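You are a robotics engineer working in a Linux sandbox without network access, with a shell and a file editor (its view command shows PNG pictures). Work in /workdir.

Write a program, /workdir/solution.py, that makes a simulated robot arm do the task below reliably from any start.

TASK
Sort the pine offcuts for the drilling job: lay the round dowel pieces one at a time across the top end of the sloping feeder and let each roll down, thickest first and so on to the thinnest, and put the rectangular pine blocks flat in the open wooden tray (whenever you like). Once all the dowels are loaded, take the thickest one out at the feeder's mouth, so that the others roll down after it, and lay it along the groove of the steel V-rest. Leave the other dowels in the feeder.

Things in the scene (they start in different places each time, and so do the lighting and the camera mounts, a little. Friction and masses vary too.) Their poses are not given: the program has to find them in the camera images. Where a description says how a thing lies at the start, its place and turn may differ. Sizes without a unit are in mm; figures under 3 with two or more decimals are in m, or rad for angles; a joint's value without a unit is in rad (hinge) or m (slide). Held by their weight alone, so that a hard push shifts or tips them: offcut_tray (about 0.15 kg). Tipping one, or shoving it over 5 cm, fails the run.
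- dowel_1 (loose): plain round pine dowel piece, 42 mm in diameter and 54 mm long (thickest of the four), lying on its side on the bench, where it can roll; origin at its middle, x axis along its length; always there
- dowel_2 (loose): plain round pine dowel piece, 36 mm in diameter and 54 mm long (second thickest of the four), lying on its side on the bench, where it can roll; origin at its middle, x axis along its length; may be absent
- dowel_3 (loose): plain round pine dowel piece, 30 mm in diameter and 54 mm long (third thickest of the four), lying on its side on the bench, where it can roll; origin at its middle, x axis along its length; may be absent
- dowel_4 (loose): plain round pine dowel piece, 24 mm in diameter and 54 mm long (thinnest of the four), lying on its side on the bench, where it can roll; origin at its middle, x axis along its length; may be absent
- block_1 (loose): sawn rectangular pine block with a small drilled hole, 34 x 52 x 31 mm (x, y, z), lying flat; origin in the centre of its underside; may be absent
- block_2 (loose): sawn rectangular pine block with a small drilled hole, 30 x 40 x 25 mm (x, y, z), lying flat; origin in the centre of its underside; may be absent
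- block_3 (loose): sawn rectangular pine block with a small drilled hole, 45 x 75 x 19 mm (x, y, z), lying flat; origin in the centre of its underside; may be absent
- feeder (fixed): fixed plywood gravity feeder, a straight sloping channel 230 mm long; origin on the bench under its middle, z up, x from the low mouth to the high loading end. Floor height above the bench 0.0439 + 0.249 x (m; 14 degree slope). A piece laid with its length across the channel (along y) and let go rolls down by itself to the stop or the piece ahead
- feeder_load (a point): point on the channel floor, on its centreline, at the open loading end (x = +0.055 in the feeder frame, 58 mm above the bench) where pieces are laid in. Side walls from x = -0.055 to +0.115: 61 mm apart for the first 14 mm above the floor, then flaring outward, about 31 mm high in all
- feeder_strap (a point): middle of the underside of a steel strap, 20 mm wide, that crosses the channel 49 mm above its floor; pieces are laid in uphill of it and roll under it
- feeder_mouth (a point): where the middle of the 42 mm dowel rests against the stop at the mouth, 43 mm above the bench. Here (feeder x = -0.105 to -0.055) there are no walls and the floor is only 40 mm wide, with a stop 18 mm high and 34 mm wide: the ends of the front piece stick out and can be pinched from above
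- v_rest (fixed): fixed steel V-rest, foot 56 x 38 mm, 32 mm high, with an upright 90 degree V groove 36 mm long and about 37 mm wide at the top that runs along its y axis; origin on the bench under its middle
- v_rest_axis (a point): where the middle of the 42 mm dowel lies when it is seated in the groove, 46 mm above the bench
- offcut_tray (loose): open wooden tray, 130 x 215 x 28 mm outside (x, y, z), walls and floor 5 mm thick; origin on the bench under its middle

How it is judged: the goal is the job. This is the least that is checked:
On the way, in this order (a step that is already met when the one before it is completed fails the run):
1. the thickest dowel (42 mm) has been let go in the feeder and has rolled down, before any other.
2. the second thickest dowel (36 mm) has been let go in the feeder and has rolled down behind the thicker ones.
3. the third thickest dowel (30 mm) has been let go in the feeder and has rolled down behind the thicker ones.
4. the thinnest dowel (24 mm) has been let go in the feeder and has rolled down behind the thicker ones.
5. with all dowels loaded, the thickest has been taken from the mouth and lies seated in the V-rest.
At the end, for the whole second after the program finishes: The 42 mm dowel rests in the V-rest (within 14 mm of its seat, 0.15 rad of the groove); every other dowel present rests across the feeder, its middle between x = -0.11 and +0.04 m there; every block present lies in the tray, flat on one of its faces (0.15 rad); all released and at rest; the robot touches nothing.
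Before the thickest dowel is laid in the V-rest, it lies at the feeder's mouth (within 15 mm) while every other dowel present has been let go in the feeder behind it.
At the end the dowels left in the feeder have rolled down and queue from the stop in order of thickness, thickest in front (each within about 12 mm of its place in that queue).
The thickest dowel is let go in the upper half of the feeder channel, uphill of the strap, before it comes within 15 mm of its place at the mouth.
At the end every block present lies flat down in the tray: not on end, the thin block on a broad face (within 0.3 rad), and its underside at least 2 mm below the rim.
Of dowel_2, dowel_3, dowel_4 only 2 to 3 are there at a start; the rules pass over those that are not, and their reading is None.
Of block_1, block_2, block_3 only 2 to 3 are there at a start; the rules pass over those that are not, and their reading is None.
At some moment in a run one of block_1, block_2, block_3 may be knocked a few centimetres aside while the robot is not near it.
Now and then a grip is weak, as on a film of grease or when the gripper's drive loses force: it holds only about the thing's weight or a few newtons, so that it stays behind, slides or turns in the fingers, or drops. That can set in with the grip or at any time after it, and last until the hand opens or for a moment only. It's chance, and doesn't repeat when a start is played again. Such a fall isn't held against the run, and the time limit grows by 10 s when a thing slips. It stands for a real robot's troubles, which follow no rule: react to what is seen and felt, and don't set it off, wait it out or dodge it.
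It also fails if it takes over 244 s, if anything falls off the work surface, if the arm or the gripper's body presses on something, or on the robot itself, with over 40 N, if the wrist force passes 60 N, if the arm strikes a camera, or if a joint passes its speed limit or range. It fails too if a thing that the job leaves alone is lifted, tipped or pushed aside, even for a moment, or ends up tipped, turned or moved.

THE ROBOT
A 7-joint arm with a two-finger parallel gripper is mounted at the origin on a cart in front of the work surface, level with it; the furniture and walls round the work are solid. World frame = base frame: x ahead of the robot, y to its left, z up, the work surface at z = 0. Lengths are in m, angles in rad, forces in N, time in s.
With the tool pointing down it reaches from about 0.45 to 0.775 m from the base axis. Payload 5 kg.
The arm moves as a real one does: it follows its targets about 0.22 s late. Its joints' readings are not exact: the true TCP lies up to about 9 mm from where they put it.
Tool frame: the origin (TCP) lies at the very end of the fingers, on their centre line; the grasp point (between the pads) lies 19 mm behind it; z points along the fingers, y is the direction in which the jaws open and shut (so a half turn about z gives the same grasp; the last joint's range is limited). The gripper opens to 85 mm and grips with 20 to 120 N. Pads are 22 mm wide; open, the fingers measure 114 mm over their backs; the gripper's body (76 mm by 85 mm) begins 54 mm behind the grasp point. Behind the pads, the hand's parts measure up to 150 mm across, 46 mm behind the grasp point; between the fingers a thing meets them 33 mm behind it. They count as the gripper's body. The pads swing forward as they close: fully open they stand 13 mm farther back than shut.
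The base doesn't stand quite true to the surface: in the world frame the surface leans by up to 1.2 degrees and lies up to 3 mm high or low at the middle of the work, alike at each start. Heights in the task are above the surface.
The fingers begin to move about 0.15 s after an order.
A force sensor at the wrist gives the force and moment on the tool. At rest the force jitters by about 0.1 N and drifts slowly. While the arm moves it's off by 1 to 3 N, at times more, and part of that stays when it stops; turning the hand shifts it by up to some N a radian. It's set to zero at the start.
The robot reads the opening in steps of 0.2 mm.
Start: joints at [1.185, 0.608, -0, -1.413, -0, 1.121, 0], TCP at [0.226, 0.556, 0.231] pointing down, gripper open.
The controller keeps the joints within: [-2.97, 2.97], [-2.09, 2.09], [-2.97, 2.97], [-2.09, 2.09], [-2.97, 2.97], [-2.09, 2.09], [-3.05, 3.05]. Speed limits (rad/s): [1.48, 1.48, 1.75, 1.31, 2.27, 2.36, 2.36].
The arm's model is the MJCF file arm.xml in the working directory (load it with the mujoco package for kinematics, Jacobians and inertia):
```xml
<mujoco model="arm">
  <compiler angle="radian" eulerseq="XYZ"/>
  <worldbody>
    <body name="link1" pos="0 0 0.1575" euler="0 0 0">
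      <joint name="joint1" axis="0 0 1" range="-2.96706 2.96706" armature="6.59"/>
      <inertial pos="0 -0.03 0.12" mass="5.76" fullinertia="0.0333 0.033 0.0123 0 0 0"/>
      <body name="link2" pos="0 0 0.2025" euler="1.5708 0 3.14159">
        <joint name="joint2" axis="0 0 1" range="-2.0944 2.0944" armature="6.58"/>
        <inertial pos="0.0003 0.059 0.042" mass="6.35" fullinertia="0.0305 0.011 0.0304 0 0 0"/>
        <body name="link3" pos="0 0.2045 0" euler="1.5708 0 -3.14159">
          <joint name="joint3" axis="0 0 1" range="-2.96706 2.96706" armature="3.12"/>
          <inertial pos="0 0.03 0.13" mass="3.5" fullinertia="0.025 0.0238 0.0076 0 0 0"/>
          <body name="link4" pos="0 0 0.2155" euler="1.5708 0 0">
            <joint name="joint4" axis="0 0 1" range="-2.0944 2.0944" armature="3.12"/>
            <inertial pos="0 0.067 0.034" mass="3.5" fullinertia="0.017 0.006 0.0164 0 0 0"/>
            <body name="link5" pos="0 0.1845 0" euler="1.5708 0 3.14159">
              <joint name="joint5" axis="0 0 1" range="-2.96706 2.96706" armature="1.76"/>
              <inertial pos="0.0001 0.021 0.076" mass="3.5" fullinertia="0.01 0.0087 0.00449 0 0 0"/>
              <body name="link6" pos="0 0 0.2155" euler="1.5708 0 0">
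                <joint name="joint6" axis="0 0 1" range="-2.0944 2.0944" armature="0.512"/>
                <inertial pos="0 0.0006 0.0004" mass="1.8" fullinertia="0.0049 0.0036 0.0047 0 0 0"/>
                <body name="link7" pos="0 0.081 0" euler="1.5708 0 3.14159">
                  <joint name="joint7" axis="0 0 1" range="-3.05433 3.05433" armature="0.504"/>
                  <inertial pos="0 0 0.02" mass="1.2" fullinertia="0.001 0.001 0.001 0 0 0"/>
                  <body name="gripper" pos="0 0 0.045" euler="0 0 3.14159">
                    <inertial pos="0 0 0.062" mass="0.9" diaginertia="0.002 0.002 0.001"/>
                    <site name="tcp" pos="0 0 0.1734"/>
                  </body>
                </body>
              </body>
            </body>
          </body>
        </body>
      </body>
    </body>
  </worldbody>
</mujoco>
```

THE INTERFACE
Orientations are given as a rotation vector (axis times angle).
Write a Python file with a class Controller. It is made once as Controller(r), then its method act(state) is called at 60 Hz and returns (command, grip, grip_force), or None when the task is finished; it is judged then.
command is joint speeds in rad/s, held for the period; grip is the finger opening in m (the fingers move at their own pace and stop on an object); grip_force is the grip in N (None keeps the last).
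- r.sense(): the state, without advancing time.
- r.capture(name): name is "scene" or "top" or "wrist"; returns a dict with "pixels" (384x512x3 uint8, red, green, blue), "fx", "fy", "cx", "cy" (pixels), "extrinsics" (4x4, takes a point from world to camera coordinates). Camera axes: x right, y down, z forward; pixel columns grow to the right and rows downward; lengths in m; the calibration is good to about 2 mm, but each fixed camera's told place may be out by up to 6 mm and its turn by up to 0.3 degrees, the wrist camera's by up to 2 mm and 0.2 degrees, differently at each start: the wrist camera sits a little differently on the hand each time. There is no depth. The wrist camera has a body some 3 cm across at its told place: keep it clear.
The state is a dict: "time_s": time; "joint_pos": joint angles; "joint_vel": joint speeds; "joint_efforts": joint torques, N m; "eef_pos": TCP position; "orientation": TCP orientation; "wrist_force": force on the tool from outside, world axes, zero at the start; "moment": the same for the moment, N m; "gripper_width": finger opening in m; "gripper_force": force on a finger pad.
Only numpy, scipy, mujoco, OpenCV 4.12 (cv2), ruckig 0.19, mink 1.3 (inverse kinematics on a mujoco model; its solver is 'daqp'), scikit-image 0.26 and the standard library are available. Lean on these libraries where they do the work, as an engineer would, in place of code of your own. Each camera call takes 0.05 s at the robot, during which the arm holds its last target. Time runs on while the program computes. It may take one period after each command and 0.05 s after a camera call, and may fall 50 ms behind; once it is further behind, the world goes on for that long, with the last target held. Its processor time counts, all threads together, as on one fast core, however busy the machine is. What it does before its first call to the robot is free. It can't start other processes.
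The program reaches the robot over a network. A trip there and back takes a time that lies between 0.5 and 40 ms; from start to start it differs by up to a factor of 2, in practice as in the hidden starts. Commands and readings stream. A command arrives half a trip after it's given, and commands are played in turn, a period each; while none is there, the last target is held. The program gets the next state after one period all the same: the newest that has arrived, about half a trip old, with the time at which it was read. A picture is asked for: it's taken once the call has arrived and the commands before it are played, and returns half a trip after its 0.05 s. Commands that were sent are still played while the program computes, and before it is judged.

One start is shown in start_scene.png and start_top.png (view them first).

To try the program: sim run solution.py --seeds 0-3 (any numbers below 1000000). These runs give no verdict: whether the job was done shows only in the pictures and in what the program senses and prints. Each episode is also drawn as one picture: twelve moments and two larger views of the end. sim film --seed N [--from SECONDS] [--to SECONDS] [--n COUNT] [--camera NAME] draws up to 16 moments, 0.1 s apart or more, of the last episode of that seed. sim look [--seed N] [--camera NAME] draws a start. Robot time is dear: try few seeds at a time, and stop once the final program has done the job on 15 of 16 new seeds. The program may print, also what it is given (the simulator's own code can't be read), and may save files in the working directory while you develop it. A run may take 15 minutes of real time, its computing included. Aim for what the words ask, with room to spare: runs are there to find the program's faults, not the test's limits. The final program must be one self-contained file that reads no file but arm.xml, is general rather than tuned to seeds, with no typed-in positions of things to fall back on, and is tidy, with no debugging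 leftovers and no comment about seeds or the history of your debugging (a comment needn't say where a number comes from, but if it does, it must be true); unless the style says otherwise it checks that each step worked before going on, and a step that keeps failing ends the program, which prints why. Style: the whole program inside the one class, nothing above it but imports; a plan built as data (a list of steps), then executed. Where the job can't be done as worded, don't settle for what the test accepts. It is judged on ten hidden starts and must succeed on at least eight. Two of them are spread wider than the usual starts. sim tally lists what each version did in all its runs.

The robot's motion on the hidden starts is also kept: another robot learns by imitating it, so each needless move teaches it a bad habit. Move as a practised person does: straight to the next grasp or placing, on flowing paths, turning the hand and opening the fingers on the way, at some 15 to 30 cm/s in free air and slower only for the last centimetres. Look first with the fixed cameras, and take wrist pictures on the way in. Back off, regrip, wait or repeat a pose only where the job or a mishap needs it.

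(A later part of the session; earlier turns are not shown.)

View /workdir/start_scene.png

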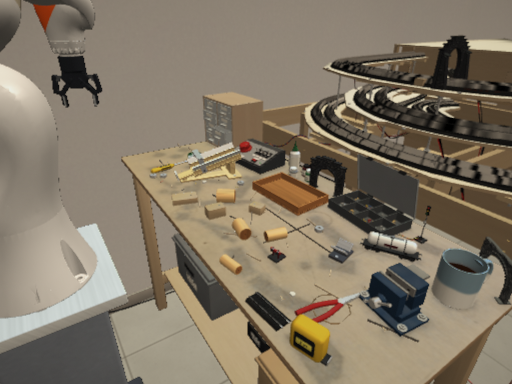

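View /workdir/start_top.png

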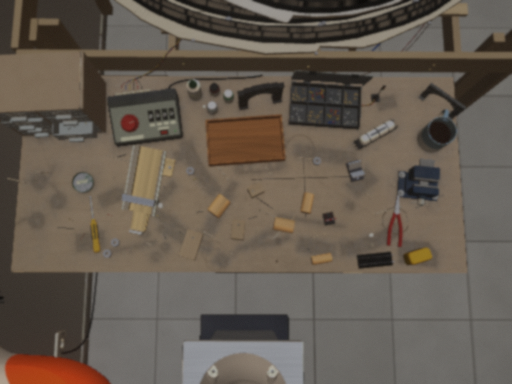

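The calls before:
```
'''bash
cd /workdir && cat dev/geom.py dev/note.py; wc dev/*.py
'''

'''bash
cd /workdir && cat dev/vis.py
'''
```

```text
    # ---------------------------------------------------------------- geometry

    @staticmethod
    def frame(position=(0, 0, 0), rotvec=(0, 0, 0)):
        T = np.eye(4)
        T[:3, :3] = cv2.Rodrigues(np.array(rotvec, float))[0]
        T[:3, 3] = position
        return T

    @staticmethod
    def apply(T, points):
        return points @ T[:3, :3].T + T[:3, 3]

    @staticmethod
    def heading(T):
        return np.arctan2(T[1, 0], T[0, 0])

    def turned(self, T, yaw):
        """T turned about the vertical through its own origin."""
        out = self.frame(rotvec=(0, 0, yaw)) @ T
        out[:3, 3] = T[:3, 3]
        return out

    def box(self, x, y, z, parent=np.eye(4)):
        """A solid (pose, half sizes) from its extents in mm."""
        extent = np.array([x, y, z]) / 1000
        return parent @ self.frame(extent.mean(1)), np.ptp(extent, axis=1) / 2

    @staticmethod
    def corners(half):
        return np.array(list(itertools.product((-1, 1), repeat=3))) * half

    def box_lines(self, T, half):
        c = self.apply(T, self.corners(half))
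        return [(c[i], c[i + bit]) for bit in (1, 2, 4) for i in range(8) if not i & bit]

    def thing(self, kind, solids, lines, step, **more):
        """A model: boxes that take up room and hide things, and points along its visible edges."""
        points, tangents = [], []
        for a, b in lines:
            length = np.linalg.norm(b - a)
            n = max(round(length / step), 1)
            points += [a + (b - a) * (k + 0.5) / n for k in range(n)]
            tangents += [(b - a) / length] * n
        radius = max(np.linalg.norm(self.apply(T, self.corners(half)), axis=1).max() for T, half in solids)
        return self.Thing(kind=kind, solids=solids, points=np.array(points), tangents=np.array(tangents),
                          radius=radius, T=np.eye(4), sighted=False, lost=False, **more)

    def dowel_model(self, diameter):
        size = np.array([self.DOWEL_LENGTH, diameter, diameter])
        return self.thing("dowel", [(np.eye(4), size / 2)], [], 0, size=size,
                          name=f"{diameter * 1000:.0f} mm dowel")

    def block_model(self, size):
        solid = np.eye(4), np.array(size) / 2
        return self.thing("block", [solid], self.box_lines(*solid), 0.005, size=np.array(size),
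                          name=f"{size[1] * 1000:.0f} mm block")

    def tray_model(self):
        x, y, z = np.array(self.TRAY_SIZE) * (500, 500, 1000)
        w = self.TRAY_WALL * 1000
        solids = [self.box((-x, x), (-y, y), (0, w))]
        for s in (-1, 1):
            solids += [self.box((s * x, s * (x - w)), (-y, y), (0, z)),
                       self.box((-x, x), (s * y, s * (y - w)), (0, z))]
        lines = (self.box_lines(*self.box((-x, x), (-y, y), (1.5, z + 1.5)))
                 + self.box_lines(*self.box((w - x, x - w), (w - y, y - w), (w + 1.5, z + 1.5))))
        return self.thing("fixture", solids, lines, 0.014, name="tray")

    def rest_model(self):
        solids = [self.box((-28, 28), (-19, 19), (0, 6))]
        lines = self.box_lines(*solids[0])
        for s in (-1, 1):
            lean = self.frame((0, 0, 0.0163), (0, -s * np.pi / 4, 0))
            solids.append(self.box((s * 6, s * 26), (-18, 18), (-4, 0), lean))
            lines += self.box_lines(*solids[-1])
        return self.thing("fixture", solids, lines, 0.005, name="V-rest")

    def feeder_model(self):
        """Built in the channel frame: x up the slope, z off the floor."""
        channel = self.frame((0, 0, 0.0439), (0, -self.SLOPE, 0))
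        low, high, stop, strap = -58, 116, self.STOP_AT * 1000, (-31.5, -12.7)
        solids = [self.box((stop, low), (-20, 20), (-9, 0), channel),
                  self.box((low, high), (-36, 36), (-9, 0), channel),
                  self.box((stop - 5, stop), (-17, 17), (0, 18), channel),
                  self.box(strap, (-42.5, 42.5), (49, 52.7), channel),
                  self.box((-90, 92), (-30, 30), (0, 6)), self.box((48, 92), (-70, 70), (0, 6))]
        marks = [((x, -y, z), (x, y, z)) for x, y, z in (
            (high, 30.5, 0), (stop, 17, 0), (stop, 17, 18), (stop - 5, 17, 18),
            (strap[0], 42.5, 52.7), (strap[1], 42.5, 52.7))]
        lines = []
        for s in (-1, 1):
            flare = channel @ self.frame((0, s * 0.0315, 0.014), (-s * 0.505, 0, 0))
            solids += [self.box((low, high), (s * 30.5, s * 36), (0, 13), channel),
                       self.box(strap, (s * 39, s * 42.5), (-9, 49), channel),
                       self.box((low, high), (0, s * 4.5), (0, 18.8), flare)]
            marks += [((x0, s * y, z), (x1, s * y, z)) for x0, x1, y, z in (
                (low, high, 30.5, 0), (stop, low, 20, 0), (*strap, 42.5, 52.7))]
            lines += [self.apply(flare, np.array([(x0, s * y, z0), (x1, s * y, z1)]) / 1000)
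                      for x0, x1, y, z0, z1 in ((low, high, 0, 0, 0), (low, high, 0, 18.8, 18.8),
                                                (low, high, 4.5, 18.8, 18.8), (low, low, 0, 0, 18.8),
                                                (high, high, 0, 0, 18.8))]
        lines += [self.apply(channel, np.array(mark) / 1000) for mark in marks]
        return self.thing("fixture", solids, lines, 0.007, channel=channel, name="feeder")

    @staticmethod
    def setback(width):
        """How far the fingertips stand behind the TCP at this opening."""
        return 0.0572 - np.sqrt(0.0575 ** 2 - (width / 2 - 0.0055) ** 2)

    def hand_solids(self, width):
        """Fingers, knuckles, linkage, body and camera, in the tool frame."""
        pad, tip = width * 500, -1000 * self.setback(width)
        span = max(pad + 33, 66)
        solids = [self.box((-11, 11), (s * pad, s * (pad + 13)), (tip - 42, tip)) for s in (-1, 1)]
        solids += [self.box((-17, 17), (s * pad, s * (pad + 33)), (-75, tip - 42)) for s in (-1, 1)]
        return solids + [self.box((-20, 20), (-span, span), (-125, -72)),
                         self.box((-38, 38), (-43, 43), (-170, -73)),
                         (self.frame(self.mount[:3, 3]), np.full(3, 0.016))]

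    def arm_solids(self):
        """Generous boxes round the links, for what they hide from the fixed cameras."""
        self.data.qpos[:] = self.state["joint_pos"]
        mujoco.mj_kinematics(self.model, self.data)
        joints = [self.data.body(f"link{k}").xpos.copy() for k in (2, 4, 6, 7)]
        solids = []
        for a, b in zip(joints, joints[1:]):
            turn = Rotation.align_vectors(b - a, (0, 0, 1))[0].as_rotvec()
            solids.append((self.frame((a + b) / 2, turn),
                           np.array([0.075, 0.075, np.linalg.norm(b - a) / 2 + 0.06])))
        return solids

    @staticmethod
    def placed(pose, solids, margin=0.0):
        return [(pose @ T, half + margin) for T, half in solids]

    def solids_of(self, things):
        return [solid for t in things for solid in self.placed(t.T, t.solids)]

    @staticmethod
    def local(solids, points):
        """Points in the frame of every solid, and the solids' half sizes."""
        poses = np.array([T for T, _ in solids])
        return ((points - poses[:, None, :3, 3]) @ poses[:, :3, :3],
                np.array([half for _, half in solids])[:, None])

    def hidden(self, points, eye, solids):
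        """Which points a solid screens from the eye."""
        if not solids:
            return np.zeros(len(points), bool)
        p, half = self.local(solids, np.vstack([points, eye]))
        p, ray, half = p[:, :-1], p[:, -1:] - p[:, :-1] + 1e-12, half - 0.0002
        a, b = (-half - p) / ray, (half - p) / ray
        enter, leave = np.minimum(a, b).max(2), np.maximum(a, b).min(2)
        return (np.maximum(enter, 0) < np.minimum(leave, 1)).any(0)

    def distance(self, points, solids):
        """Signed distance from each point to the nearest solid."""
        p, half = self.local(solids, points)
        d = np.abs(p) - half
        return (np.linalg.norm(np.maximum(d, 0), axis=2) + np.minimum(d.max(2), 0)).min(0)

    @staticmethod
    def rest_height(piece, T):
        """Height of a piece's middle above its lowest point."""
        if piece.kind == "dowel":
            return (abs(T[2, 0]) * piece.size[0] + np.hypot(T[2, 1], T[2, 2]) * piece.size[1]) / 2
        return np.abs(T[2, :3]) @ piece.size / 2


    def note(self, *a):
        import pickle
        if not hasattr(self, 'dbg'): self.dbg = dict(shots=[], log=[]); self.fh = open(f'/workdir/data/run{time.time():.2f}.pkl' if type(self.robot).__name__ != 'Fake' else '/dev/null', 'wb', buffering=0); np.set_printoptions(precision=3, suppress=True, linewidth=170)
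        if a[0] == 'tick':
            self.fh.write(pickle.dumps(('log', (self.state, list(self.path.current_position), self.grip)))); return
        if a[0] == 'shot':
            self.dbg['shots'].append(0); self.fh.write(pickle.dumps(('shots', (a[1], self.state, [(t.name, t.T.copy()) for t in self.things], self.held and (self.held.name, self.in_hand.copy()))))); return
        if a[0] == 'views': self.views = a[1:]; return
        if a[0] == 'end':
            return
        if getattr(self, 'verbose', 1):
            print(f"{self.state['time_s']:.2f} #{len(self.dbg['shots']) - 1}", *[x[:3, 3] if getattr(x, 'shape', 0) == (4, 4) and x[3, 3] == 1 else round(float(x), 4) if isinstance(x, (float, np.floating)) else [y if isinstance(y, str) else float(y) for y in x] if isinstance(x, list) else {k: round(float(v), 3) for k, v in vars(x).items()} if isinstance(x, SimpleNamespace) else x for x in a])
    13     46    852 dev/a.py
    12     28   1022 dev/b.py
    40    104   2566 dev/ba.py
    26     61   2566 dev/c.py
    49    291   3107 dev/cal.py
    46    117   3354 dev/cal2.py
    13     32   1195 dev/cal3.py
    15     49   1022 dev/cal4.py
    14     22    798 dev/d.py
  1510   9361  82240 dev/full.py
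   169   1061   8360 dev/geom.py
     9     24    329 dev/grab.py
    85    384   3458 dev/head.py
     9     25    610 dev/mont.py
    13    129   1228 dev/note.py
    28     70   1220 dev/off.py
   844   5104  46087 dev/plan.py
    11     52   1171 dev/plot.py
     7     23    452 dev/replay.py
     6     16    370 dev/room.py
    15     42   1072 dev/shots.py
     9     47    730 dev/stub.py
    46     92   2398 dev/survey.py
    10     42    511 dev/t1.py
   412   2812  24335 dev/vis.py
    20     51   1252 dev/w.py
  3431  20085 192305 total
```

```text
    # ---------------------------------------------------------------- fitting models to pictures

    def look(self, name):
        """Take a picture and work out its colour edges."""
        shot = self.robot.capture(name)
        pixels = shot["pixels"]
        view = SimpleNamespace(name=name, pixels=pixels, E=np.array(shot["extrinsics"]),
                               f=np.array([shot["fx"], shot["fy"]]),
                               c=np.array([shot["cx"], shot["cy"]]))
        self.note("shot", shot)
        self.move_camera(view, self.camera_shift.get(name, np.zeros(3)))
        view.clear = np.ones(pixels.shape[:2], np.float32)
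        if name == "wrist":
            view.hand = np.linalg.inv(self.mount @ view.E)
            view.screens = self.placed(view.hand, self.hand_solids(self.state["gripper_width"])[:2], 0.001)
            black = cv2.inRange(pixels[200:], (0, 0, 0), (42, 42, 42))
            black = cv2.morphologyEx(black, cv2.MORPH_OPEN, np.ones((3, 3)))
            black[70:] = np.maximum.accumulate(black[70:])
            view.clear[200:] = cv2.dilate(black, np.ones((7, 7))) == 0
            view.bench = self.bench_colour(view)
        else:
            view.hand = self.hand()
            view.screens = self.arm_solids() + self.placed(
                view.hand, self.hand_solids(self.state["gripper_width"]), 0.01)
            turn, reach = np.meshgrid(np.linspace(-0.7, 0.7, 40), np.linspace(0.46, 0.7, 12))
            ground = np.stack([reach * np.cos(turn), reach * np.sin(turn), 0 * turn], -1)
            view.bench = np.median(self.sample(pixels, self.project(view, ground)), axis=(0, 1))
        mix = np.array([[1 / 3, 1 / 3, 1 / 3], [2.5, 0, -2.5], [2.5, -2.5, 0]]) / view.bench
        colour = cv2.GaussianBlur(cv2.transform(pixels.astype(np.float32), mix), (5, 5), 0.7)
        gx, gy = (cv2.Sobel(colour, -1, *d, scale=1 / 8) for d in ((1, 0), (0, 1)))
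        xx, xy, yy = (cv2.transform(g, np.ones((1, 3))) for g in (gx * gx, gx * gy, gy * gy))
        view.tensor = cv2.merge([xx - yy, 2 * xy, xx + yy])
        weight = view.clear / (xx + yy + 0.018 ** 2)
        view.grain = cv2.merge([(xx - yy) * weight, 2 * xy * weight])
        return view

    def bench_colour(self, view):
        """The colour of the bare bench in a wrist picture, or in the last one that showed enough."""
        ground = self.grid(0.16, 0.02) + (*view.eye[:2], self.bench_height)
        ground = ground[(self.room_at(ground) > 0.015) & (self.apply(view.E, ground)[:, 2] > 0.05)]
        uv = self.project(view, ground)
        bare = (uv > 0).all(1) & (uv < (511, 200)).all(1)
        bare &= ~self.hidden(ground, view.eye, self.solids_of(self.others(None)))
        if bare.sum() >= 15:
            self.wrist_bench = np.median(self.sample(view.pixels, uv[None, bare])[0], axis=0)
        return np.median(view.pixels[:200:8, ::8], axis=(0, 1)) if self.wrist_bench is None else self.wrist_bench

    def move_camera(self, view, shift):
        view.E = view.E @ self.frame(-shift)
        view.P = np.vstack([view.f[:, None] * view.E[:2] + view.c[:, None] * view.E[2], view.E[2]])
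        view.eye = np.linalg.inv(view.E)[:3, 3]

    def project(self, view, points):
        p = self.apply(view.P, points)
        return p[..., :2] / p[..., 2:]

    def unproject(self, view, pixel, height):
        ray = view.E[:3, :3].T @ np.append((np.array(pixel) - view.c) / view.f, 1)
        return view.eye + ray * (height - view.eye[2]) / ray[2]

    @staticmethod
    def sample(image, uv):
        return cv2.remap(image, uv.astype(np.float32), None, cv2.INTER_LINEAR)

    def outline(self, thing, T, view, screens):
        """Visible edge points of a thing at pose T, with their normals in the picture."""
        eye = T[:3, :3].T @ (view.eye - T[:3, 3])
        if thing.kind == "dowel":
            end, radius = thing.size[0] / 2, thing.size[1] / 2
            facing = np.arctan2(eye[2], eye[1])
            limb = np.arccos(min(radius / np.hypot(eye[1], eye[2]), 1))
            ring, along = np.linspace(-np.pi, np.pi, 24, endpoint=False), np.linspace(-0.9, 0.9, 12)
            x = np.concatenate([np.full(24, -1), np.full(24, 1), along, along]) * end
            angle = np.concatenate([ring, ring, np.full(12, -limb), np.full(12, limb)])
            keep = (np.abs(angle) <= limb) | (np.sign(x) * eye[0] > end)
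            cos, sin = np.cos(angle + facing), np.sin(angle + facing)
            chamfer = 0.0004 * (np.arange(72) < 48)
            points = np.stack([x - np.sign(x) * chamfer, (radius - chamfer) * cos, (radius - chamfer) * sin], 1)
            tangents = np.stack([0 * x, -sin, cos], 1)
            tangents[48:] = 1, 0, 0
        else:
            points, tangents = thing.points, thing.tangents
            keep = ~self.hidden(points, eye, thing.solids)
        points, tangents = self.apply(T, points[keep]), tangents[keep] @ T[:3, :3].T
        uv = self.project(view, points)
        run = self.project(view, points + 0.001 * tangents) - uv
        length = np.linalg.norm(run, axis=1)
        scale = 0.001 * view.f[0] / np.linalg.norm(T[:3, 3] - view.eye)
        keep = (length > 0.3 * scale) & (uv > 3).all(1) & (uv < (508, 380)).all(1)
        keep &= ~self.hidden(points, view.eye, screens)
        keep &= self.sample(view.clear, uv[None])[0] > 0.99
        return points[keep], (run[:, ::-1] * (1, -1))[keep] / length[keep, None]

    def screens(self, thing, T, view):
        """The solids that lie near the line of sight to a thing."""
        solids = view.screens + [(T, half * (1, 0.75, 0.75) if other.kind == "dowel" else half)
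                                 for other in self.others(thing) for T, half in self.solids_of([other])]
        if self.held is not None and thing is not self.held:
            solids.append((view.hand @ self.in_hand, self.held.size / 2 + 0.002))
        sight = view.eye + np.linspace(0.1, 1, 30)[:, None] * (T[:3, 3] - view.eye)
        p, half = self.local(solids, sight)
        near = (np.abs(p) - half).max(2).min(1) < thing.radius + 0.02
        return list(itertools.compress(solids, near))

    def others(self, thing):
        """The things, but for this one, that lie where they are believed to."""
        return [t for t in self.things if t is not thing and t is not self.held and not t.lost]

    def match(self, thing, T, views, screens, shifts=np.zeros((1, 3))):
        """How well the pictures' edges agree with the thing (up to 1), for each shift of it."""
        total, count = np.zeros(len(shifts)), 0
        for view, solids in zip(views, screens):
            points, n = self.outline(thing, T, view, solids)
            if len(points):
                u, v, w = (np.float32(view.P[:, :3] @ shifts.T)[:, :, None]
                           + np.float32(self.apply(view.P, points).T)[:, None])
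                grain = cv2.remap(view.grain, u / w, v / w, cv2.INTER_LINEAR)
                doubled = np.stack([n[:, 0] ** 2 - n[:, 1] ** 2, 2 * n[:, 0] * n[:, 1]], 1)
                total += grain.reshape(len(shifts), -1) @ np.float32(doubled.ravel())
                count += len(points)
        return total / (count + 5)

    def nearest_edges(self, view, uv, n, reach):
        """For each model point: how many pixels off along its normal an edge is, and how clear."""
        steps = np.arange(-reach - 0.5, reach + 0.6, 0.5)
        J = self.sample(view.tensor, uv[:, None] + steps[:, None] * n[:, None])
        across = J[..., 0] * (n[:, :1] ** 2 - n[:, 1:] ** 2) + J[..., 1] * 2 * n[:, :1] * n[:, 1:]
        power = np.sqrt(np.maximum(across, 0))
        inner = power[:, 1:-1]
        peaks = inner * (inner >= power[:, :-2]) * (inner >= power[:, 2:])
        k = (np.sqrt(peaks) * np.exp(-0.5 * (steps[1:-1] / reach) ** 2)).argmax(1)
        rows = np.arange(len(k))
        before, peak, after = (power[rows, k + d] for d in range(3))
        between = np.clip(0.25 * (after - before) / (2 * peak - before - after + 1e-9), -0.25, 0.25)
        return steps[k + 1] + between, peaks[rows, k] ** 2 / (J[rows, k + 1, 2] + 0.015 ** 2)

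    def fit(self, thing, T, views, screens, sigma):
        """Pull the model's edges onto the pictures'. sigma says how far the pose may be out: three
        shifts and three turns in the thing's own frame. Returns (share of edges seen, pose)."""
        sigma = np.maximum(sigma, 1e-6)
        moved = np.zeros(6)
        for reach in (5, 3, 2, 1.5, 1.5) if views[0].name == "wrist" else (3, 2, 1.5):
            H, g = np.diag(sigma ** -2.0), -moved / sigma ** 2
            seen, count = 0, 5
            for view, solids in zip(views, screens):
                points, n = self.outline(thing, T, view, solids)
                if len(points) < 4:
                    continue
                uv = self.project(view, points)
                error, clarity = self.nearest_edges(view, uv, n, reach)
                seen, count = seen + clarity @ np.exp(-0.5 * error ** 2), count + len(error)
                weight = clarity / (1 + (3 * error / reach) ** 2)
                depth = self.apply(view.E, points)[:, 2:]
                pull = np.hstack([n * view.f, -(n * (uv - view.c)).sum(1, keepdims=True)]) / depth
                pull = pull @ view.E[:3, :3] @ T[:3, :3]
                rows = np.hstack([pull, np.cross((points - T[:3, 3]) @ T[:3, :3], pull)])
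                H += rows.T @ (rows * weight[:, None])
                g += rows.T @ (weight * error)
            step = np.linalg.solve(H, g)
            T, moved = T @ self.frame(step[:3], step[3:]), moved + step
        return seen / count, T

    @staticmethod
    def grid(reach, step, axes=((1, 0, 0), (0, 1, 0))):
        line = np.arange(-round(reach / step), round(reach / step) + 1) * step
        return np.stack(np.meshgrid(line, line), -1).reshape(-1, 2) @ np.array(axes, float)

    def search(self, thing, poses, shifts, views, sigma, tries=1, screens=None):
        """Try every pose at every shift and fit the best few. Returns (score, pose)."""
        screens = screens or [self.screens(thing, poses[0], view) for view in views]
        found = []
        for T in poses:
            scores = self.match(thing, T, views, screens, shifts)
            found.append((scores.max(), self.frame(shifts[scores.argmax()]) @ T))
            yield from self.share_time()
        fitted = []
        for _, T in sorted(found, key=lambda f: -f[0])[:tries]:
            fitted.append(self.fit(thing, T, views, screens, sigma))
            yield from self.share_time()
        return max(fitted, key=lambda f: f[0])

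    def share_time(self):
        """Let a command out if this period's computing time is used up while the arm moves."""
        if time.process_time() - self.resumed > 0.009 and self.moving():
            yield

    def turns(self, T, reach, step):
        n = round(reach / step)
        return [self.turned(T, k * step) for k in sorted(range(-n, n + 1), key=abs)]

    def level_sigma(self, T, shift, height, yaw, lean=0.0):
        """Pose uncertainty, in its own frame, of a thing that stands on the bench."""
        upright = np.abs(T[2, :3]) > 0.8
        return np.concatenate([np.where(upright, height, shift), np.where(upright, yaw, lean)])

    # ---------------------------------------------------------------- finding the things

    def tints(self, view):
        """Lightness, warmth (red over blue) and redness (red over green) against the bench's."""
        ratio = np.log(cv2.GaussianBlur(view.pixels.astype(np.float32), (0, 0), 0.7) + 8)
        mix = np.array([[1 / 3, 1 / 3, 1 / 3], [1, 0, -1], [1, -1, 0]])
        return cv2.transform(ratio - np.log(view.bench + 8).astype(np.float32), mix)

    def overhead(self, view, image, height):
        """The image as a map of the plane at this height."""
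        cell, (x, y) = self.MAP_CELL, self.MAP_CORNER
        plane = np.array([[0, cell, x], [cell, 0, y], [0, 0, height], [0, 0, 1]])
        return cv2.warpPerspective(image, view.P @ plane, self.MAP_SHAPE[::-1],
                                   flags=cv2.WARP_INVERSE_MAP | cv2.INTER_LINEAR, borderMode=cv2.BORDER_REPLICATE)

    def covered(self, view, solids):
        """Mask of the pixels that these solids cover."""
        mask = np.zeros(view.pixels.shape[:2], np.uint8)
        for T, half in solids:
            corners = self.apply(T, self.corners(half))
            if self.apply(view.E, corners)[:, 2].min() > 0.01:
                hull = cv2.convexHull(self.project(view, corners).round().astype(np.int32))
                cv2.fillConvexPoly(mask, hull, 1)
        return mask

    def blobs(self, mask, height):
        """(pose, length, breadth) of each patch of a map within the arm's reach; x is lengthwise."""
        mask = cv2.morphologyEx(mask.astype(np.uint8), cv2.MORPH_OPEN, np.ones((5, 5)))
        for contour in cv2.findContours(mask, cv2.RETR_LIST, cv2.CHAIN_APPROX_SIMPLE)[0]:
            centre, sides, angle = cv2.minAreaRect(contour[..., ::-1].copy())
            xy = np.array(centre) * self.MAP_CELL + self.MAP_CORNER
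            if self.within_reach(xy):
                yaw = np.radians(angle + 90 * (sides[1] > sides[0]))
                yield (self.frame((*xy, height), (0, 0, yaw)),
                       max(sides) * self.MAP_CELL, min(sides) * self.MAP_CELL)

    @staticmethod
    def within_reach(point):
        return 0.36 < np.hypot(point[0], point[1]) < 0.8

    def find_fixture(self, thing, guesses, top, reach, turn):
        found = []
        for T in guesses:
            found.append((yield from self.search(
                thing, self.turns(T, *turn), self.grid(reach, 0.003), [top],
                self.level_sigma(T, 0.01, 0, 0.1), tries=2)))
        score, thing.T = max(found, key=lambda f: f[0], default=(0, None))
        self.note(thing.name, sorted(round(f[0], 2) for f in found), thing.T)
        if score < 0.25:
            raise RuntimeError(f"the {thing.name} is not to be seen")
        self.things.append(thing)
        return thing

    def feeder_guesses(self, warmth):
        """Best places for a warm floor between two grey rails with a grey strap across it."""
        warmth = cv2.resize(np.clip(warmth, -0.15, 0.15), None, fx=0.5, fy=0.5,
                            interpolation=cv2.INTER_AREA)
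        x, y = (np.indices((65, 65)) - 32) * 2 * self.MAP_CELL
        found = []
        for yaw in np.arange(-np.pi, np.pi, np.pi / 30):
            along, aside = x * np.cos(yaw) + y * np.sin(yaw), np.abs(y * np.cos(yaw) - x * np.sin(yaw))
            grey = ((np.abs(aside - 0.04) < 0.007) & (np.abs(along - 0.025) < 0.08)
                    | (aside < 0.04) & (np.abs(along + 0.032) < 0.009))
            wood = (aside < np.where(along > -0.05, 0.027, 0.016)) & (np.abs(along) < 0.1) & ~grey
            kernel = (wood / wood.sum() - grey / grey.sum()).astype(np.float32)
            _, score, _, cell = cv2.minMaxLoc(fftconvolve(warmth, kernel[::-1, ::-1], "same"))
            xy = (np.array(cell[::-1]) * 2 + 0.5) * self.MAP_CELL + self.MAP_CORNER
            found.append((score, self.frame((*xy, 0), (0, 0, yaw))))
        return [T for _, T in sorted(found, key=lambda f: -f[0])[:2]]

    def spots(self, view, kind, limit, tray_too):
        """Points amid patches that look like this kind of piece and have no known owner."""
        light, warmth, redness = cv2.split(self.tints(view))
        known = view.screens + self.solids_of(self.others(self.tray))
        free = view.clear * (1 - cv2.dilate(self.covered(view, known), np.ones((3, 3))))
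        tray = cv2.dilate(self.covered(view, self.solids_of([self.tray])), np.ones((3, 3)))
        size = view.f[0] * 0.005 / np.linalg.norm(self.unproject(view, view.c, 0) - view.eye)
        if kind == "dowel":
            likeness = np.clip(np.minimum(warmth / 0.15, redness / 0.05), 0, 1)
        else:
            around = cv2.medianBlur(np.clip(warmth * 400 + 128, 0, 255).astype(np.uint8),
                                    2 * round(10 * size) + 1)
            warmer = warmth - (around - 128.0) / 400
            shaded = np.clip(-light - 0.1, 0, 0.3) * (warmer > -0.005)
            likeness = np.where(tray, tray_too & (warmth > -0.03), np.clip(warmer / 0.06 + 3 * shaded, 0, 1))
        likeness = likeness * free * (warmth < 0.45) * (light > -1)
        likeness = cv2.morphologyEx(likeness.astype(np.float32), cv2.MORPH_OPEN, np.ones((3, 3)))
        peaks = peak_local_max(cv2.GaussianBlur(likeness, (0, 0), 1.6 * size),
                               min_distance=round(3 * size), threshold_abs=0.15)
        points = [self.unproject(view, p[::-1], self.bench_height + 0.015) for p in peaks]
        return [p for p in points if self.within_reach(p) and self.room_at(p) > 0.02][:limit]

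    def room_at(self, points, edge=True):
        """Distance over the bench to the nearest clutter or, if that counts, the bench's edge."""
        cells = np.round((points[..., :2] - self.room_corner) / self.MAP_CELL).astype(int)
        cells = np.clip(cells, 0, np.array(self.MAP_SHAPE) - 1)
        return self.room[int(edge), cells[..., 0], cells[..., 1]]

    def in_tray(self, point):
        local = self.apply(np.linalg.inv(self.tray.T), point)
        return (np.abs(local[:2]) < np.array(self.TRAY_SIZE[:2]) / 2 - self.TRAY_WALL).all()

    def find_near(self, piece, point, views, reach, stances=((0, 0, 0),), lean=0.0):
        """Score and pose of a piece that rests on the bench or the tray's floor near a point, in
        one of these stances (rotation vectors) and at any heading."""
        floor = self.tray.T[2, 3] + self.TRAY_WALL if self.in_tray(point) else self.bench_height
        close = views[0].name == "wrist"
        found = []
        for stance in stances:
            T = self.frame(point, stance)
            T[2, 3] = floor + self.rest_height(piece, T)
            symmetry = np.pi if lean else 0 if piece.kind == "dowel" and any(stance) else np.pi / 2
            found.append((yield from self.search(
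                piece, self.turns(T, symmetry, 0.125 if close else 0.19),
                self.grid(reach, 0.0025 if close else 0.003), views,
                self.level_sigma(T, 0.01, 0.003 if close else 0.001, 0.2, lean), tries=2)))
        return max(found, key=lambda f: f[0])

    def find_dowels(self, top, scene):
        """Name the dowel-shaped patches by their area, and line the scene camera up on them."""
        tints = self.tints(top) * (1 - self.covered(top, self.solids_of(self.things)))[..., None]
        _, warmth, redness = cv2.split(self.overhead(top, tints, 0.018))
        found = []
        for T, length, breadth in self.blobs((warmth > 0.08) & (redness > 0.03), 0.018):
            if 0.045 < length < 0.075 and 0.018 < breadth < 0.056 and self.room_at(T[:3, 3]) > 0.008:
                across = self.grid(1, 0.02, (0.018 * T[:3, 0], (breadth / 2 + 0.004) * T[:3, 1]))
                band = self.sample(tints, self.project(top, across + T[:3, 3])[None])[0, :, 1]
                body = np.median(band[band > 0.08])
                found.append((np.mean(band > body / 2) * (breadth + 0.008), T))
        self.note("widths", [round(w * 1000, 1) for w, _ in found])
        if len(found) < 3:
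            raise RuntimeError(f"only {len(found)} dowels are to be seen")
        widths = np.array([width for width, _ in found])
        widths *= min(self.DOWEL_DIAMETERS[0] / widths.max(), 1.07)
        misfit = np.subtract.outer(self.DOWEL_DIAMETERS, widths) ** 2
        misfit[0] -= 1
        dowels, offsets = [], []
        for size, k in zip(*linear_sum_assignment(misfit)):
            piece = self.dowel_model(self.DOWEL_DIAMETERS[size])
            T = found[k][1]
            T[2, 3] = piece.size[2] / 2
            sigma = self.level_sigma(T, 0.01, 0, 0.2)
            s1, piece.T = yield from self.search(piece, [T], self.grid(0.003, 0.003), [top], sigma)
            s2, aside = yield from self.search(piece, [piece.T], self.grid(0.03, 0.003), [scene], sigma)
            self.note(piece.name, s1, s2, (piece.T - aside)[:2, 3])
            dowels.append(piece)
            offsets.append((piece.T - aside)[:3, 3])
        self.camera_shift["scene"] = np.median(offsets, axis=0)
        self.move_camera(scene, self.camera_shift["scene"])
        self.things += dowels
        return dowels

    def find_blocks(self, views):
        """Add the blocks that lie on the bench and are not yet known."""
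        known = [block.name for block in self.blocks]
        models = [m for m in map(self.block_model, self.BLOCK_SIZES) if m.name not in known]
        points, found = [], []
        for view in views if models else ():
            for point in self.spots(view, "block", 6, False):
                if (all(np.linalg.norm(point - p) > 0.018 for p in points)
                        and not any(self.hidden(point[None], v.eye, v.screens)[0] for v in views)):
                    points.append(point)
        for point, piece in itertools.product(points, models):
            if all(score < 0.6 or np.linalg.norm(T[:3, 3] - point) > 0.03 or other is not piece
                   for score, T, other in found):
                found.append((*(yield from self.find_near(piece, point, views, 0.024)), piece))
        for score, T, piece in sorted(found, key=lambda f: -f[0]):
            apart = all(piece.name != b.name and np.linalg.norm(b.T[:2, 3] - T[:2, 3]) > 0.035
                        for b in self.blocks)
            edges = self.apply(T, piece.points)
            in_sight = all(self.hidden(edges, view.eye, view.screens).mean() < 0.3 for view in views)
            if (score > 0.45 and apart and in_sight and self.room_at(edges).min() > 0.003
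                    and self.distance(edges, self.solids_of(self.others(None))).min() > -0.002):
                self.note("block", piece.name, score, T)
                piece.T = T
                self.blocks.append(piece)
                self.things.append(piece)

    def map_room(self, top):
        """Map the distance to whatever is neither bench, pine nor one of the known things."""
        light, warmth, _ = cv2.split(self.overhead(top, self.tints(top), 0.02))
        plain = (light > -0.42) & (warmth > -0.13) & (warmth < 0.5)
        known = cv2.dilate(self.covered(top, self.solids_of(self.things)), np.ones((5, 5)))
        clutter = (~plain & (self.overhead(top, known, 0.02) == 0)).astype(np.uint8)
        for operation in (cv2.MORPH_CLOSE, cv2.MORPH_OPEN):
            clutter = cv2.morphologyEx(clutter, operation, np.ones((5, 5)))
        _, labels, stats, _ = cv2.connectedComponentsWithStats(clutter)
        clutter[stats[labels, cv2.CC_STAT_AREA] * self.MAP_CELL ** 2 < 0.025 ** 2] = 0
        _, labels, stats, _ = cv2.connectedComponentsWithStats(1 - clutter)
        bare = (labels == 1 + stats[1:, cv2.CC_STAT_AREA].argmax()).astype(np.uint8)
        bench = cv2.fillConvexPoly(np.zeros_like(bare), cv2.convexHull(cv2.findNonZero(bare)), 1)
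        beyond = 1 - cv2.erode(bench, np.ones((9, 9)))
        self.room = np.array([cv2.distanceTransform(free, cv2.DIST_L2, 5) * self.MAP_CELL
                              for free in (bare | beyond, bare)])
        self.room_corner = np.array(self.MAP_CORNER)

    def survey(self):
        """Find everything with the fixed cameras."""
        top, scene = self.look("top"), self.look("scene")
        tints = self.tints(top)
        warmth = self.overhead(top, tints, 0.02)[..., 1]
        self.tray = yield from self.find_fixture(
            self.tray_model(), [self.turned(T, np.pi / 2) for T, length, breadth
                                in self.blobs(warmth > 0.3, 0) if 0.18 < length < 0.3 and breadth > 0.1],
            top, 0.006, (0.03, 0.03))
        self.feeder = yield from self.find_fixture(
            self.feeder_model(), self.feeder_guesses(self.overhead(top, tints, 0.07)[..., 1]),
            top, 0.012, (0.08, 0.04))
        self.rest = yield from self.find_fixture(
            self.rest_model(), [T for T, length, breadth in self.blobs(warmth < -0.12, 0)
                                if 0.042 < length < 0.075 and 0.028 < breadth < 0.056],
            top, 0.006, (1.5, 0.15))
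        self.map_room(top)
        self.dowels = yield from self.find_dowels(top, scene)
        yield from self.find_blocks([scene, top])
        self.note("views", top, scene)
```

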